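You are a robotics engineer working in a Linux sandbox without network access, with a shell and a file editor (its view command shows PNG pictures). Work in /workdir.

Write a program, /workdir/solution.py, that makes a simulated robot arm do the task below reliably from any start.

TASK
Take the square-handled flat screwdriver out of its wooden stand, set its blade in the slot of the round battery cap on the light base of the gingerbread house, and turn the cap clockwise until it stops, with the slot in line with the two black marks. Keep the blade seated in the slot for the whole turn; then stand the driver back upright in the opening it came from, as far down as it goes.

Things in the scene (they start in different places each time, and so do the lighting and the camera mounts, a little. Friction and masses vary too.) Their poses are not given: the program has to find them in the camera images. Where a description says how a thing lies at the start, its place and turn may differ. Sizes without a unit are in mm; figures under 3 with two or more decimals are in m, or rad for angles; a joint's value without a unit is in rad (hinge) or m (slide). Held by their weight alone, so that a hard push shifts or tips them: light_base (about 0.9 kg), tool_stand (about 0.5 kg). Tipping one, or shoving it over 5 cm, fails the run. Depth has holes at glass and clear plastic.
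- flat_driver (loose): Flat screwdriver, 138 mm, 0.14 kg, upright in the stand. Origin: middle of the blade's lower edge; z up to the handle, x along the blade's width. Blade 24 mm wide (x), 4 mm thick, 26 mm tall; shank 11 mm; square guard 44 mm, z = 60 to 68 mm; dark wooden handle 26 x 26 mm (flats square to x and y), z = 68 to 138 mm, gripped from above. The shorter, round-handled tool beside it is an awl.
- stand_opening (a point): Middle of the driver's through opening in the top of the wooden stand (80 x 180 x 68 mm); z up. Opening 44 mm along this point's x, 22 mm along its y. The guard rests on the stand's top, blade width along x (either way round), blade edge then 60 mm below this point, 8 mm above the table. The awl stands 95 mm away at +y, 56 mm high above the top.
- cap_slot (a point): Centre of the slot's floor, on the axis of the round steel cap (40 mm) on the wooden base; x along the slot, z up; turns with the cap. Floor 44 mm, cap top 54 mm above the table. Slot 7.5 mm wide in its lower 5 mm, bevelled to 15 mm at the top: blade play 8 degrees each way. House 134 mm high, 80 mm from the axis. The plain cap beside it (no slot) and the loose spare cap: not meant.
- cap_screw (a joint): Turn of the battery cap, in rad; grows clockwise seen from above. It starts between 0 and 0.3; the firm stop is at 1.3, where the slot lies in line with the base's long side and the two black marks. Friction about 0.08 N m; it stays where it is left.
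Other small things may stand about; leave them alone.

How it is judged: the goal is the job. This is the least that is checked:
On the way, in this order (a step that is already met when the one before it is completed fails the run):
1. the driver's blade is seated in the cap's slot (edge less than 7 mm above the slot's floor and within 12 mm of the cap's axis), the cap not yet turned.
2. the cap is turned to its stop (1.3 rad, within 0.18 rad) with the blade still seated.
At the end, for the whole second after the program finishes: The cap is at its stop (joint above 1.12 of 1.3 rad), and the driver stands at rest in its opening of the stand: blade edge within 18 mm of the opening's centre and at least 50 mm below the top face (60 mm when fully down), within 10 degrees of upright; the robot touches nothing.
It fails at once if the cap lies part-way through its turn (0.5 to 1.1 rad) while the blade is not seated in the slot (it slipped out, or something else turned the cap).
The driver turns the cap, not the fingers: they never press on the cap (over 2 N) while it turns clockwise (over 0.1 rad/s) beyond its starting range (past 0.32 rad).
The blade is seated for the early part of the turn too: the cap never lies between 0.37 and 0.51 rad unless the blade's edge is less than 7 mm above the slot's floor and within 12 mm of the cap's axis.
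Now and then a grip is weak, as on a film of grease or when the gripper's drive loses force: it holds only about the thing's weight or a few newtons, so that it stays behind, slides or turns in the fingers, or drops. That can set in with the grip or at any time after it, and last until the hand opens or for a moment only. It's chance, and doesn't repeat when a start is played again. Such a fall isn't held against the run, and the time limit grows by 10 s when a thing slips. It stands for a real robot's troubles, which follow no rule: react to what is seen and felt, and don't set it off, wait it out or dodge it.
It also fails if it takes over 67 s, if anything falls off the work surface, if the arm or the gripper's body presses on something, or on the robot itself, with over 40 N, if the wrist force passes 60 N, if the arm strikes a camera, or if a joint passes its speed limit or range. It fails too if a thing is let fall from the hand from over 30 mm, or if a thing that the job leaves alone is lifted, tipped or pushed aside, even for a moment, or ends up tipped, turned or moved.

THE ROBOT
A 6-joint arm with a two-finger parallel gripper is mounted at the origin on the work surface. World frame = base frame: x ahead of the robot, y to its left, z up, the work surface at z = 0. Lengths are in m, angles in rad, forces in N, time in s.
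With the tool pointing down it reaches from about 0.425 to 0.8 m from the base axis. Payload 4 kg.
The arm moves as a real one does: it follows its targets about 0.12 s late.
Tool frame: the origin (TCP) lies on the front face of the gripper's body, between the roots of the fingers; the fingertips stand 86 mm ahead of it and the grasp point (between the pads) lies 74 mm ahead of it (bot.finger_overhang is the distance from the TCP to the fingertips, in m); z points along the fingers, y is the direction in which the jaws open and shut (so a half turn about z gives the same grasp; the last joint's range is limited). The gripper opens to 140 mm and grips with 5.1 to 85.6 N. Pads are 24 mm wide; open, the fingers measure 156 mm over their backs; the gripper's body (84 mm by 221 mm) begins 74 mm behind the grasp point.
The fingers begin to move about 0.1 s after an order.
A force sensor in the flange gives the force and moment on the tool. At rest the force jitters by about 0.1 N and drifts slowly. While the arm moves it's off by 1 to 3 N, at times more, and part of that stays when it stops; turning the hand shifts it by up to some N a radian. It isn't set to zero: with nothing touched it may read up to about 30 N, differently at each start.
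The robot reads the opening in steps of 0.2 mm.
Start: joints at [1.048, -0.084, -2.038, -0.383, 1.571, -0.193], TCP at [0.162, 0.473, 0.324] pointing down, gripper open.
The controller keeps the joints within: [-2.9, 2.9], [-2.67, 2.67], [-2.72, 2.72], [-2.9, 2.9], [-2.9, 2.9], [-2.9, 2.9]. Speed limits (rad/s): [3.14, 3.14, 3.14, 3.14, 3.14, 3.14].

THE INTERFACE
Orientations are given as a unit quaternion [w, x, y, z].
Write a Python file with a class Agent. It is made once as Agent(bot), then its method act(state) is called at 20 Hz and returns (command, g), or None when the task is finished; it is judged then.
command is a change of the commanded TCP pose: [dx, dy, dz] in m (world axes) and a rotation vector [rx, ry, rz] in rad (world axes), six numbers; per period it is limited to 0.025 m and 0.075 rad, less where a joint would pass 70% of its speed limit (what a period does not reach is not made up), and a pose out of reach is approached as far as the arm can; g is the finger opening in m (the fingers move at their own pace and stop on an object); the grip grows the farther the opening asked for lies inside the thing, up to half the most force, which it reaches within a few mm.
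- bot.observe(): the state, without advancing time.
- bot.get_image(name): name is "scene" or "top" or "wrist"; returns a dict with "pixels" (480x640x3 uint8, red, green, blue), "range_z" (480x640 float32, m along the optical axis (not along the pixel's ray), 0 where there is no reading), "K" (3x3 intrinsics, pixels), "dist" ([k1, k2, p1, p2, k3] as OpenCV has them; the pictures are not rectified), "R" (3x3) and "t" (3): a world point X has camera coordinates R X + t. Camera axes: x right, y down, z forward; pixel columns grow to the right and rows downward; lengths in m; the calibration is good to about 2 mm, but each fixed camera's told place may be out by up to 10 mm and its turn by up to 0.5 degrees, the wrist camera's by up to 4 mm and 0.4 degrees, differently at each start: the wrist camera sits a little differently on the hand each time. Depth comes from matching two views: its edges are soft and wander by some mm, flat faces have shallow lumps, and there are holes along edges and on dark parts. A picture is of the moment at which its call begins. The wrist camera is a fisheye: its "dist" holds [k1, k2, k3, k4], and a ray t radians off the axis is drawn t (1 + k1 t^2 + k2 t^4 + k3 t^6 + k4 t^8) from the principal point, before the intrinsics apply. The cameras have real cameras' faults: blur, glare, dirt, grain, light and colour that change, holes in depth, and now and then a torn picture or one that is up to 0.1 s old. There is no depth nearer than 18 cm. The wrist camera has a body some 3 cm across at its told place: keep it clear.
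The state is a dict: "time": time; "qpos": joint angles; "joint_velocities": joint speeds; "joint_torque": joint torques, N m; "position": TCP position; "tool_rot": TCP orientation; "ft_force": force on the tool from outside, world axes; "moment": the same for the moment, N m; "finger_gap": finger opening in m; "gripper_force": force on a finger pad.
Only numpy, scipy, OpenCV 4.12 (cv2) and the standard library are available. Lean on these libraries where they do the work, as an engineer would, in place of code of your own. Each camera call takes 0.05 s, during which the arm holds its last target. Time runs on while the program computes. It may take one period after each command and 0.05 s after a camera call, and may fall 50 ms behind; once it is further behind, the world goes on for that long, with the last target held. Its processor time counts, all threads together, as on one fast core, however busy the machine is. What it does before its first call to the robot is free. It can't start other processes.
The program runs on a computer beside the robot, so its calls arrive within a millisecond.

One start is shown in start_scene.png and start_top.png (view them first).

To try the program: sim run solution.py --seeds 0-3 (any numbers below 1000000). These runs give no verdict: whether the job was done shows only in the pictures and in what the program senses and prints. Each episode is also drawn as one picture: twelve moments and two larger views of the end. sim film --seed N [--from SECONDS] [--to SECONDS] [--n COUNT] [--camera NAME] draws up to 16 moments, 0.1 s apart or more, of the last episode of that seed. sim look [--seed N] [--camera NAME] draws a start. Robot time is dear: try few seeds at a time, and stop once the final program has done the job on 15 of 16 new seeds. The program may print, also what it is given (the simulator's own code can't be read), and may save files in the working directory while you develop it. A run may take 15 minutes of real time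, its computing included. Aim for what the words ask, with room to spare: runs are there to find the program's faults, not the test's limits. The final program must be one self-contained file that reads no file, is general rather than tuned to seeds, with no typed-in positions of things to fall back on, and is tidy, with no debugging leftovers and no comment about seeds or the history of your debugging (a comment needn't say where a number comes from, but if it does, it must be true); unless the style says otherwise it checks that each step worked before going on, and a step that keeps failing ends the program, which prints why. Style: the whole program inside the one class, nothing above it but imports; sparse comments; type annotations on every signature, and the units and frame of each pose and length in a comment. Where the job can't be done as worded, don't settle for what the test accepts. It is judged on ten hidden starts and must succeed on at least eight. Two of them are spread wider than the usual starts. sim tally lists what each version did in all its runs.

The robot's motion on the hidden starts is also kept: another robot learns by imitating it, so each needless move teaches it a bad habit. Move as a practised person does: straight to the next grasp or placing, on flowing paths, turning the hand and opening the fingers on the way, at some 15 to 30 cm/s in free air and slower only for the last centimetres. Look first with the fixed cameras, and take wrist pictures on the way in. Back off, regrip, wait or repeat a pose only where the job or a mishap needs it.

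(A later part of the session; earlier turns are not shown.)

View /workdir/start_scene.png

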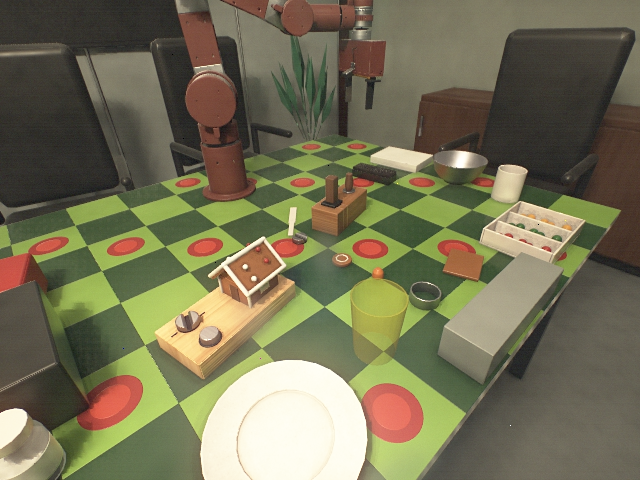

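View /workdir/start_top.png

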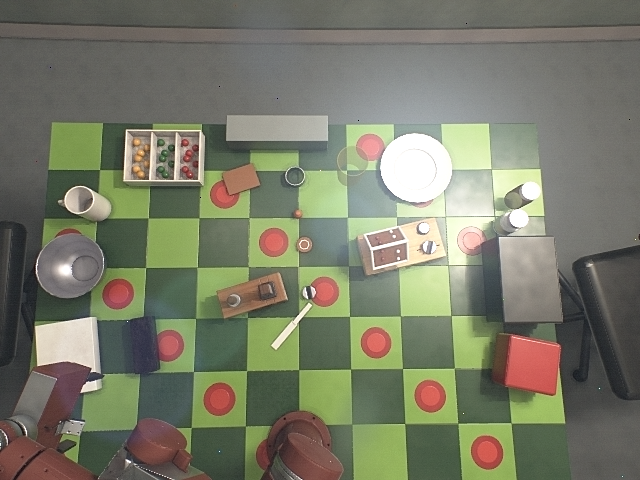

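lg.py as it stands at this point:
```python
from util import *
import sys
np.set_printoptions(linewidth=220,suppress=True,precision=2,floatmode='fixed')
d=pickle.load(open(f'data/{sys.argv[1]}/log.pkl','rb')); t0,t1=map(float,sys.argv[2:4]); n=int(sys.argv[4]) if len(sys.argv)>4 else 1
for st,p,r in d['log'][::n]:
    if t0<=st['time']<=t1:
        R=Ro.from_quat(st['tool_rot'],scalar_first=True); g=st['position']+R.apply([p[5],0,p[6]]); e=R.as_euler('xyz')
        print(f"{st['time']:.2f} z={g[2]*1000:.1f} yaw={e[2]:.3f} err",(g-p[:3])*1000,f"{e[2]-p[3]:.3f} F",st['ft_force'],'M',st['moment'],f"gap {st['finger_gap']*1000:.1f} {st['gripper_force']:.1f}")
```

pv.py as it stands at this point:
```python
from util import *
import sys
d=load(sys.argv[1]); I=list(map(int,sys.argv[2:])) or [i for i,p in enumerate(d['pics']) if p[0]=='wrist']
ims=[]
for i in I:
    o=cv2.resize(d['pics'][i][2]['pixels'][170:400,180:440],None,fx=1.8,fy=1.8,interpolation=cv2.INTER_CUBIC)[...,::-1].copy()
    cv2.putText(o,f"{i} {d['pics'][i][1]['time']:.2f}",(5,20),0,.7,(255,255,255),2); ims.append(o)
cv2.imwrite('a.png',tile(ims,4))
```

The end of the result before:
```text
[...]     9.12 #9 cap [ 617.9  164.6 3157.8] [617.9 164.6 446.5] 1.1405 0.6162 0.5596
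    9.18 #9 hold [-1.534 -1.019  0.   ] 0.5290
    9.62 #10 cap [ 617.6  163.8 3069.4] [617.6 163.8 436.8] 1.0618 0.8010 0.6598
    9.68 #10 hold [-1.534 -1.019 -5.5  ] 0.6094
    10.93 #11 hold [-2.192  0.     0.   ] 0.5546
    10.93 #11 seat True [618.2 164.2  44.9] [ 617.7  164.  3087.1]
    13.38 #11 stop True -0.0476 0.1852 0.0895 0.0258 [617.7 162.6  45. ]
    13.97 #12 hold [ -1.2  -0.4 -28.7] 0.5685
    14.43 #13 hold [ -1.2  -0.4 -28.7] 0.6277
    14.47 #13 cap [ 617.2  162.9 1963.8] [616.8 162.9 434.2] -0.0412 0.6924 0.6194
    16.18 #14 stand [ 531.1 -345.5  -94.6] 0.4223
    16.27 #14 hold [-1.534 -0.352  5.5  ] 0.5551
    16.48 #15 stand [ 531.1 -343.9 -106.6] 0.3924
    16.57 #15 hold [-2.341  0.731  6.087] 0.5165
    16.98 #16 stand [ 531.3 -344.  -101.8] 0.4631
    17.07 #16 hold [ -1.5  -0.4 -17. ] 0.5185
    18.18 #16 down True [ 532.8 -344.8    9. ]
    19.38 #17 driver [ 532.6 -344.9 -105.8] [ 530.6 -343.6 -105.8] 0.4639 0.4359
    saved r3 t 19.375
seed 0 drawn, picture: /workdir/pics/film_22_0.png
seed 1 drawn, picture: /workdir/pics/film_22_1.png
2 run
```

```bash
cd /workdir; python3 lg.py r4 9.2 13.2; python3 lg.py r4 17.3 18.2; python3 pv.py r4 6 7 8 9 10 11 12 13 14 15 18 19
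```

View /workdir/a.png

View /workdir/pics/film_22_0.png

```text
9.20 z=54.3 yaw=-0.799 err [ 0.97 -0.42  4.16] 0.000 F [  9.87  -7.54 -13.83] M [-0.35 -0.23 -0.11] gap 25.8 42.8
9.25 z=53.5 yaw=-0.799 err [ 0.92 -0.42  4.10] 0.000 F [  9.69  -7.25 -13.52] M [-0.35 -0.22 -0.10] gap 25.8 42.8
9.30 z=52.5 yaw=-0.799 err [ 0.78 -0.23  3.83] 0.000 F [  9.81  -7.40 -13.93] M [-0.35 -0.22 -0.11] gap 25.8 42.8
9.35 z=51.5 yaw=-0.799 err [ 0.64 -0.09  3.57] 0.000 F [ 10.26  -7.17 -13.96] M [-0.34 -0.23 -0.10] gap 25.8 42.8
9.40 z=50.5 yaw=-0.799 err [ 0.52 -0.07  3.39] 0.000 F [  9.70  -7.25 -13.67] M [-0.35 -0.23 -0.11] gap 25.8 42.8
9.45 z=49.7 yaw=-0.799 err [0.48 0.00 3.26] 0.000 F [  9.84  -7.15 -13.80] M [-0.35 -0.22 -0.10] gap 25.8 42.8
9.50 z=48.8 yaw=-0.799 err [0.45 0.03 3.17] 0.000 F [  9.71  -7.21 -14.09] M [-0.35 -0.22 -0.11] gap 25.8 42.8
9.55 z=48.0 yaw=-0.799 err [0.42 0.07 3.09] 0.000 F [ 10.07  -7.27 -14.12] M [-0.35 -0.22 -0.11] gap 25.8 42.8
9.60 z=47.1 yaw=-0.799 err [0.36 0.09 3.00] 0.000 F [ 10.27  -7.59 -13.40] M [-0.35 -0.22 -0.11] gap 25.8 42.8
9.65 z=46.3 yaw=-0.799 err [0.35 0.11 2.95] 0.000 F [ 10.10  -7.80 -13.73] M [-0.36 -0.22 -0.11] gap 25.8 42.8
9.70 z=45.6 yaw=-0.799 err [0.36 0.13 2.94] 0.000 F [  9.94  -7.47 -13.90] M [-0.35 -0.22 -0.10] gap 25.8 42.8
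9.75 z=45.0 yaw=-0.799 err [0.00 0.00 0.00] 0.001 F [ 8.68 -6.85 -8.87] M [-0.10  0.07 -0.12] gap 25.8 42.8
9.85 z=45.0 yaw=-0.799 err [ 0.90 -0.79 -0.02] 0.007 F [ 9.00 -6.41 -6.66] M [-0.06  0.11 -0.10] gap 25.8 42.8
9.90 z=45.0 yaw=-0.799 err [ 0.88 -0.78  0.01] 0.021 F [ 9.10 -6.70 -8.15] M [-0.22 -0.10 -0.10] gap 25.8 42.8
9.95 z=45.0 yaw=-0.802 err [ 0.68 -0.60  0.04] 0.044 F [10.51 -7.79 -9.91] M [-0.50 -0.41 -0.10] gap 25.8 42.8
10.00 z=45.0 yaw=-0.809 err [ 0.36 -0.36  0.04] 0.070 F [ 10.27  -7.65 -10.46] M [-0.49 -0.37 -0.09] gap 25.8 42.8
10.05 z=45.0 yaw=-0.824 err [ 0.18 -0.21  0.03] 0.095 F [  9.71  -7.18 -10.44] M [-0.45 -0.28 -0.09] gap 25.8 42.8
10.10 z=45.0 yaw=-0.847 err [ 0.11 -0.17  0.03] 0.112 F [10.04 -7.57 -9.76] M [-0.39 -0.22 -0.11] gap 25.8 42.8
10.15 z=45.0 yaw=-0.877 err [-0.00 -0.25  0.01] 0.122 F [  9.21  -7.10 -10.17] M [-0.44 -0.07 -0.08] gap 25.8 42.8
10.20 z=45.0 yaw=-0.912 err [-0.23 -0.49  0.01] 0.127 F [ 7.89 -8.02 -9.97] M [-0.53  0.11 -0.07] gap 25.8 42.8
10.25 z=45.0 yaw=-0.950 err [-0.44 -0.78  0.01] 0.129 F [ 6.44 -8.89 -9.25] M [-0.63  0.25 -0.07] gap 25.8 42.8
10.30 z=45.0 yaw=-0.988 err [-0.46 -0.80  0.01] 0.131 F [ 7.49 -9.84 -9.04] M [-0.65  0.25  0.00] gap 25.8 42.8
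10.35 z=45.0 yaw=-1.028 err [-0.39 -0.73  0.01] 0.131 F [  6.99 -10.44 -10.03] M [-0.68  0.28 -0.01] gap 25.8 42.8
10.40 z=45.0 yaw=-1.067 err [-0.34 -0.70  0.01] 0.131 F [ 6.29 -9.33 -9.47] M [-0.64  0.28 -0.01] gap 25.8 42.8
10.45 z=45.0 yaw=-1.107 err [-0.30 -0.67  0.03] 0.132 F [  6.18  -9.44 -10.35] M [-0.68  0.30 -0.00] gap 25.8 42.8
10.50 z=45.0 yaw=-1.147 err [-0.24 -0.63  0.03] 0.132 F [  6.29 -10.51  -9.31] M [-0.68  0.31 -0.00] gap 25.8 42.8
10.55 z=45.0 yaw=-1.187 err [-0.20 -0.56  0.02] 0.132 F [  6.16 -10.63  -9.72] M [-0.67  0.32 -0.00] gap 25.8 42.8
10.60 z=45.0 yaw=-1.227 err [-0.15 -0.54  0.03] 0.132 F [  6.06 -10.98 -10.03] M [-0.66  0.31 -0.01] gap 25.8 42.8
10.65 z=45.0 yaw=-1.267 err [-0.11 -0.51  0.03] 0.132 F [  5.77 -11.33  -9.82] M [-0.64  0.31  0.01] gap 25.8 42.8
10.70 z=45.0 yaw=-1.307 err [-0.06 -0.46  0.04] 0.132 F [  5.82 -11.19  -9.71] M [-0.60  0.32 -0.00] gap 25.8 42.8
10.75 z=45.0 yaw=-1.347 err [-0.02 -0.44  0.03] 0.132 F [  4.28 -11.55 -10.06] M [-0.59  0.32  0.00] gap 25.8 42.8
10.80 z=45.0 yaw=-1.387 err [ 0.03 -0.41  0.03] 0.132 F [  3.50 -11.85 -10.73] M [-0.56  0.32  0.00] gap 25.8 42.8
10.85 z=45.1 yaw=-1.427 err [ 0.08 -0.38  0.05] 0.132 F [  3.61 -11.56 -11.45] M [-0.55  0.30  0.01] gap 25.8 42.8
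10.90 z=45.0 yaw=-1.467 err [ 0.10 -0.35  0.03] 0.132 F [  4.47 -11.49 -11.18] M [-0.56  0.27 -0.00] gap 25.8 42.8
10.95 z=45.1 yaw=-1.507 err [ 0.12 -0.31  0.05] 0.132 F [  4.34 -11.68 -11.45] M [-0.56  0.22  0.01] gap 25.8 42.8
11.00 z=45.0 yaw=-1.547 err [ 0.13 -0.26  0.03] 0.132 F [  3.78 -11.48 -11.92] M [-0.56  0.19  0.01] gap 25.8 42.8
11.05 z=45.0 yaw=-1.586 err [ 0.15 -0.22  0.04] 0.132 F [  4.16 -11.16 -11.31] M [-0.56  0.18  0.02] gap 25.8 42.8
11.10 z=45.0 yaw=-1.626 err [ 0.17 -0.19  0.04] 0.132 F [  2.80 -12.30 -11.83] M [-0.56  0.16  0.01] gap 25.8 42.8
11.15 z=45.1 yaw=-1.666 err [ 0.20 -0.16  0.06] 0.132 F [  1.91 -11.32 -11.95] M [-0.53  0.14  0.01] gap 25.8 42.8
11.20 z=45.0 yaw=-1.706 err [ 0.18 -0.15  0.04] 0.132 F [  1.47 -10.67 -12.08] M [-0.53  0.15  0.01] gap 25.8 42.8
11.25 z=45.0 yaw=-1.746 err [ 0.21 -0.10  0.04] 0.133 F [  1.83 -11.03 -11.36] M [-0.51  0.14  0.01] gap 25.8 42.8
11.30 z=45.1 yaw=-1.786 err [ 0.24 -0.08  0.05] 0.133 F [  0.95 -11.86 -11.16] M [-0.48  0.14  0.01] gap 25.8 42.8
11.35 z=45.0 yaw=-1.826 err [ 0.24 -0.06  0.03] 0.133 F [  0.67 -11.28 -11.45] M [-0.46  0.15  0.01] gap 25.8 42.8
11.40 z=45.0 yaw=-1.866 err [ 0.27 -0.05  0.05] 0.133 F [  0.93 -11.47 -11.85] M [-0.46  0.13  0.02] gap 25.8 42.8
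11.45 z=45.0 yaw=-1.906 err [ 0.28 -0.00  0.02] 0.132 F [  0.55 -11.46 -12.54] M [-0.44  0.11  0.02] gap 25.8 42.8
11.50 z=45.0 yaw=-1.946 err [0.29 0.00 0.05] 0.127 F [  0.22 -11.10 -13.15] M [-0.45  0.10  0.01] gap 25.8 42.8
11.55 z=45.0 yaw=-1.986 err [0.31 0.05 0.04] 0.115 F [ -0.02 -10.76 -11.80] M [-0.43  0.08  0.02] gap 25.8 42.8
11.60 z=45.1 yaw=-2.024 err [0.32 0.07 0.05] 0.097 F [ -0.65 -10.71 -11.57] M [-0.42  0.09  0.01] gap 25.8 42.8
11.65 z=45.0 yaw=-2.058 err [0.32 0.09 0.04] 0.079 F [ -0.25 -10.66 -10.93] M [-0.41  0.08  0.01] gap 25.8 42.8
11.70 z=45.0 yaw=-2.087 err [0.33 0.10 0.04] 0.062 F [ -0.87 -11.02 -11.62] M [-0.40  0.06  0.01] gap 25.8 42.8
11.75 z=45.0 yaw=-2.110 err [0.33 0.10 0.04] 0.049 F [ -0.53 -11.26 -11.68] M [-0.40  0.05  0.00] gap 25.8 42.8
11.80 z=45.0 yaw=-2.127 err [0.35 0.14 0.04] 0.041 F [ -0.76 -10.34 -11.75] M [-0.40  0.02  0.00] gap 25.8 42.8
11.85 z=45.0 yaw=-2.142 err [0.35 0.15 0.04] 0.037 F [ -1.05 -10.79 -11.83] M [-0.43  0.00  0.01] gap 25.8 42.8
11.90 z=45.1 yaw=-2.154 err [0.34 0.19 0.06] 0.035 F [ -0.06 -10.92 -12.75] M [-0.52 -0.14  0.01] gap 25.8 42.8
11.95 z=45.1 yaw=-2.165 err [0.25 0.23 0.07] 0.034 F [  0.20 -10.79 -13.05] M [-0.50 -0.14  0.01] gap 25.8 42.8
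12.00 z=45.1 yaw=-2.175 err [0.20 0.32 0.07] 0.034 F [ -0.48 -10.76 -13.11] M [-0.47 -0.12  0.01] gap 25.8 42.8
12.05 z=45.1 yaw=-2.186 err [0.14 0.36 0.07] 0.033 F [ -0.93 -10.30 -13.43] M [-0.46 -0.12  0.02] gap 25.8 42.8
12.10 z=45.0 yaw=-2.196 err [0.08 0.41 0.04] 0.033 F [ -0.89 -10.35 -13.36] M [-0.43 -0.13  0.01] gap 25.8 42.8
12.15 z=45.1 yaw=-2.206 err [0.06 0.41 0.09] 0.033 F [ -0.49 -10.26 -13.25] M [-0.41 -0.12  0.01] gap 25.8 42.8
12.20 z=45.1 yaw=-2.216 err [0.01 0.46 0.05] 0.033 F [ -0.90 -10.26 -12.98] M [-0.38 -0.11  0.01] gap 25.8 42.8
12.25 z=45.0 yaw=-2.226 err [-0.02  0.47  0.05] 0.033 F [ -1.13  -9.41 -13.37] M [-0.37 -0.12  0.01] gap 25.8 42.8
12.30 z=45.1 yaw=-2.236 err [-0.04  0.45  0.07] 0.033 F [ -1.60  -9.52 -13.72] M [-0.36 -0.11  0.01] gap 25.8 42.8
12.35 z=45.1 yaw=-2.246 err [-0.03  0.46  0.08] 0.033 F [ -1.17  -9.38 -13.68] M [-0.35 -0.11  0.01] gap 25.8 42.8
12.40 z=45.1 yaw=-2.256 err [-0.05  0.49  0.05] 0.033 F [ -1.99  -9.45 -13.82] M [-0.36 -0.12  0.01] gap 25.8 42.8
12.45 z=45.1 yaw=-2.266 err [-0.05  0.47  0.08] 0.033 F [ -2.33  -9.32 -13.12] M [-0.28 -0.04  0.04] gap 25.8 42.8
12.50 z=45.1 yaw=-2.276 err [-0.07  0.46  0.08] 0.033 F [ -1.94  -8.85 -13.18] M [-0.23  0.05  0.09] gap 25.8 42.8
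12.55 z=45.1 yaw=-2.286 err [0.00 0.00 0.00] -0.003 F [ -2.57  -8.57 -12.59] M [-0.13  0.18  0.13] gap 25.8 42.8
12.60 z=45.0 yaw=-2.295 err [-0.06  0.05 -0.04] -0.028 F [ -2.70  -8.10 -12.33] M [-0.00  0.34  0.16] gap 25.8 42.8
12.65 z=45.1 yaw=-2.295 err [-0.15  0.10 -0.03] -0.057 F [ -2.43  -8.71 -13.00] M [-0.13  0.20  0.13] gap 25.8 42.8
12.70 z=45.1 yaw=-2.284 err [-0.25  0.18  0.01] -0.075 F [ -2.07  -9.71 -13.95] M [-0.25  0.02  0.04] gap 25.8 42.8
12.75 z=45.1 yaw=-2.266 err [-0.32  0.22 -0.29] -0.074 F [ -2.12  -9.92 -13.91] M [-0.36 -0.10 -0.02] gap 25.8 42.8
12.80 z=45.1 yaw=-2.243 err [-0.32  0.24 -2.02] -0.054 F [ -1.44  -9.43 -14.24] M [-0.34 -0.12 -0.06] gap 25.8 42.8
12.85 z=45.1 yaw=-2.221 err [-0.42  0.22 -5.19] -0.032 F [ -1.97  -9.84 -14.10] M [-0.31  0.05 -0.07] gap 25.8 42.8
12.90 z=45.3 yaw=-2.206 err [-0.63  0.39 -8.52] -0.017 F [ -0.77 -10.57 -15.16] M [-0.52 -0.22 -0.05] gap 25.8 42.8
12.95 z=46.2 yaw=-2.198 err [ -1.18   0.84 -11.18] -0.009 F [ -1.09 -11.00 -15.05] M [-0.48 -0.14 -0.06] gap 25.8 42.8
13.00 z=48.4 yaw=-2.194 err [ -1.42   1.16 -12.46] -0.005 F [ -0.90 -10.76 -15.60] M [-0.40 -0.10 -0.06] gap 25.8 42.8
13.05 z=52.0 yaw=-2.192 err [ -1.23   0.85 -12.31] -0.003 F [ -2.01 -10.17 -14.78] M [-0.27  0.19 -0.08] gap 25.8 42.8
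13.10 z=56.3 yaw=-2.191 err [ -0.70   0.30 -11.83] -0.002 F [ -1.70  -9.20 -14.92] M [-0.29  0.16 -0.08] gap 25.8 42.8
13.20 z=64.0 yaw=-2.191 err [ 0.43 -0.54 -9.36] -0.001 F [ -2.01  -9.82 -12.93] M [-0.29  0.15 -0.08] gap 25.8 42.8
17.30 z=27.0 yaw=0.222 err [-0.18 -0.30 14.09] 0.000 F [ 10.11   2.34 -14.94] M [-0.09 -0.38 -0.12] gap 25.8 42.8
17.35 z=20.4 yaw=0.222 err [-0.64 -0.39  8.99] 0.000 F [ 11.10   1.73 -15.77] M [-0.08 -0.39 -0.11] gap 25.8 42.8
17.40 z=15.7 yaw=0.222 err [-0.86 -0.43  5.19] 0.000 F [ 10.63   1.87 -15.41] M [-0.09 -0.37 -0.11] gap 25.8 42.8
17.45 z=13.0 yaw=0.221 err [-0.67 -0.41  3.17] -0.000 F [ 10.65   1.61 -15.40] M [-0.11 -0.36 -0.10] gap 25.8 42.8
17.50 z=11.8 yaw=0.221 err [-0.04 -0.20  2.76] -0.000 F [ 10.94   1.71 -14.64] M [-0.10 -0.38 -0.11] gap 25.8 42.8
17.55 z=11.5 yaw=0.222 err [0.70 0.07 3.18] 0.000 F [ 11.15   2.01 -14.66] M [-0.10 -0.38 -0.10] gap 25.8 42.8
17.60 z=11.2 yaw=0.222 err [1.14 0.30 3.62] 0.000 F [ 10.95   1.82 -14.55] M [-0.09 -0.37 -0.11] gap 25.8 42.8
17.65 z=10.6 yaw=0.222 err [1.25 0.37 3.80] 0.000 F [ 10.98   1.93 -14.45] M [-0.10 -0.37 -0.11] gap 25.8 42.8
17.70 z=9.8 yaw=0.222 err [1.11 0.36 3.71] 0.000 F [ 10.56   1.91 -14.11] M [-0.09 -0.36 -0.11] gap 25.8 42.8
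17.75 z=9.1 yaw=0.222 err [1.25 0.41 3.84] 0.000 F [ 11.23   2.05 -11.92] M [-0.08 -0.43 -0.11] gap 25.8 42.8
17.80 z=9.1 yaw=0.222 err [0.00 0.00 0.00] 0.000 F [ 9.63  1.83 -7.32] M [-0.22  0.08 -0.11] gap 25.8 42.8
17.85 z=9.1 yaw=0.222 err [0.72 0.22 0.00] 0.000 F [ 8.65  1.79 -3.87] M [-0.30  0.40 -0.10] gap 25.8 42.8
17.90 z=9.1 yaw=0.222 err [ 0.82  0.23 -0.01] 0.000 F [ 8.29  1.48 -4.96] M [-0.31  0.38 -0.10] gap 25.8 42.8
17.95 z=8.5 yaw=0.222 err [ 0.07  0.23 -0.65] 0.000 F [ 11.23   3.19 -12.49] M [-0.05 -0.39 -0.09] gap 30.7 0.0
18.00 z=8.0 yaw=0.222 err [-0.63 -0.02 -1.09] 0.000 F [ 10.96   2.11 -13.18] M [-0.10 -0.36 -0.10] gap 39.6 0.0
18.05 z=8.4 yaw=0.222 err [-0.34  0.13 -0.92] 0.000 F [ 11.16   1.99 -12.52] M [-0.08 -0.38 -0.11] gap 50.0 0.0
18.10 z=8.9 yaw=0.222 err [ 0.05  0.23 -2.14] 0.000 F [ 11.25   1.97 -12.61] M [-0.07 -0.39 -0.12] gap 56.5 0.0
18.15 z=9.0 yaw=0.222 err [ 0.07  0.17 -6.09] 0.000 F [ 11.42   1.99 -12.80] M [-0.08 -0.39 -0.10] gap 58.7 0.0
18.20 z=9.2 yaw=0.222 err [ -0.35   0.09 -12.83] 0.000 F [ 11.13   1.72 -13.77] M [-0.09 -0.39 -0.11] gap 59.6 0.0
```

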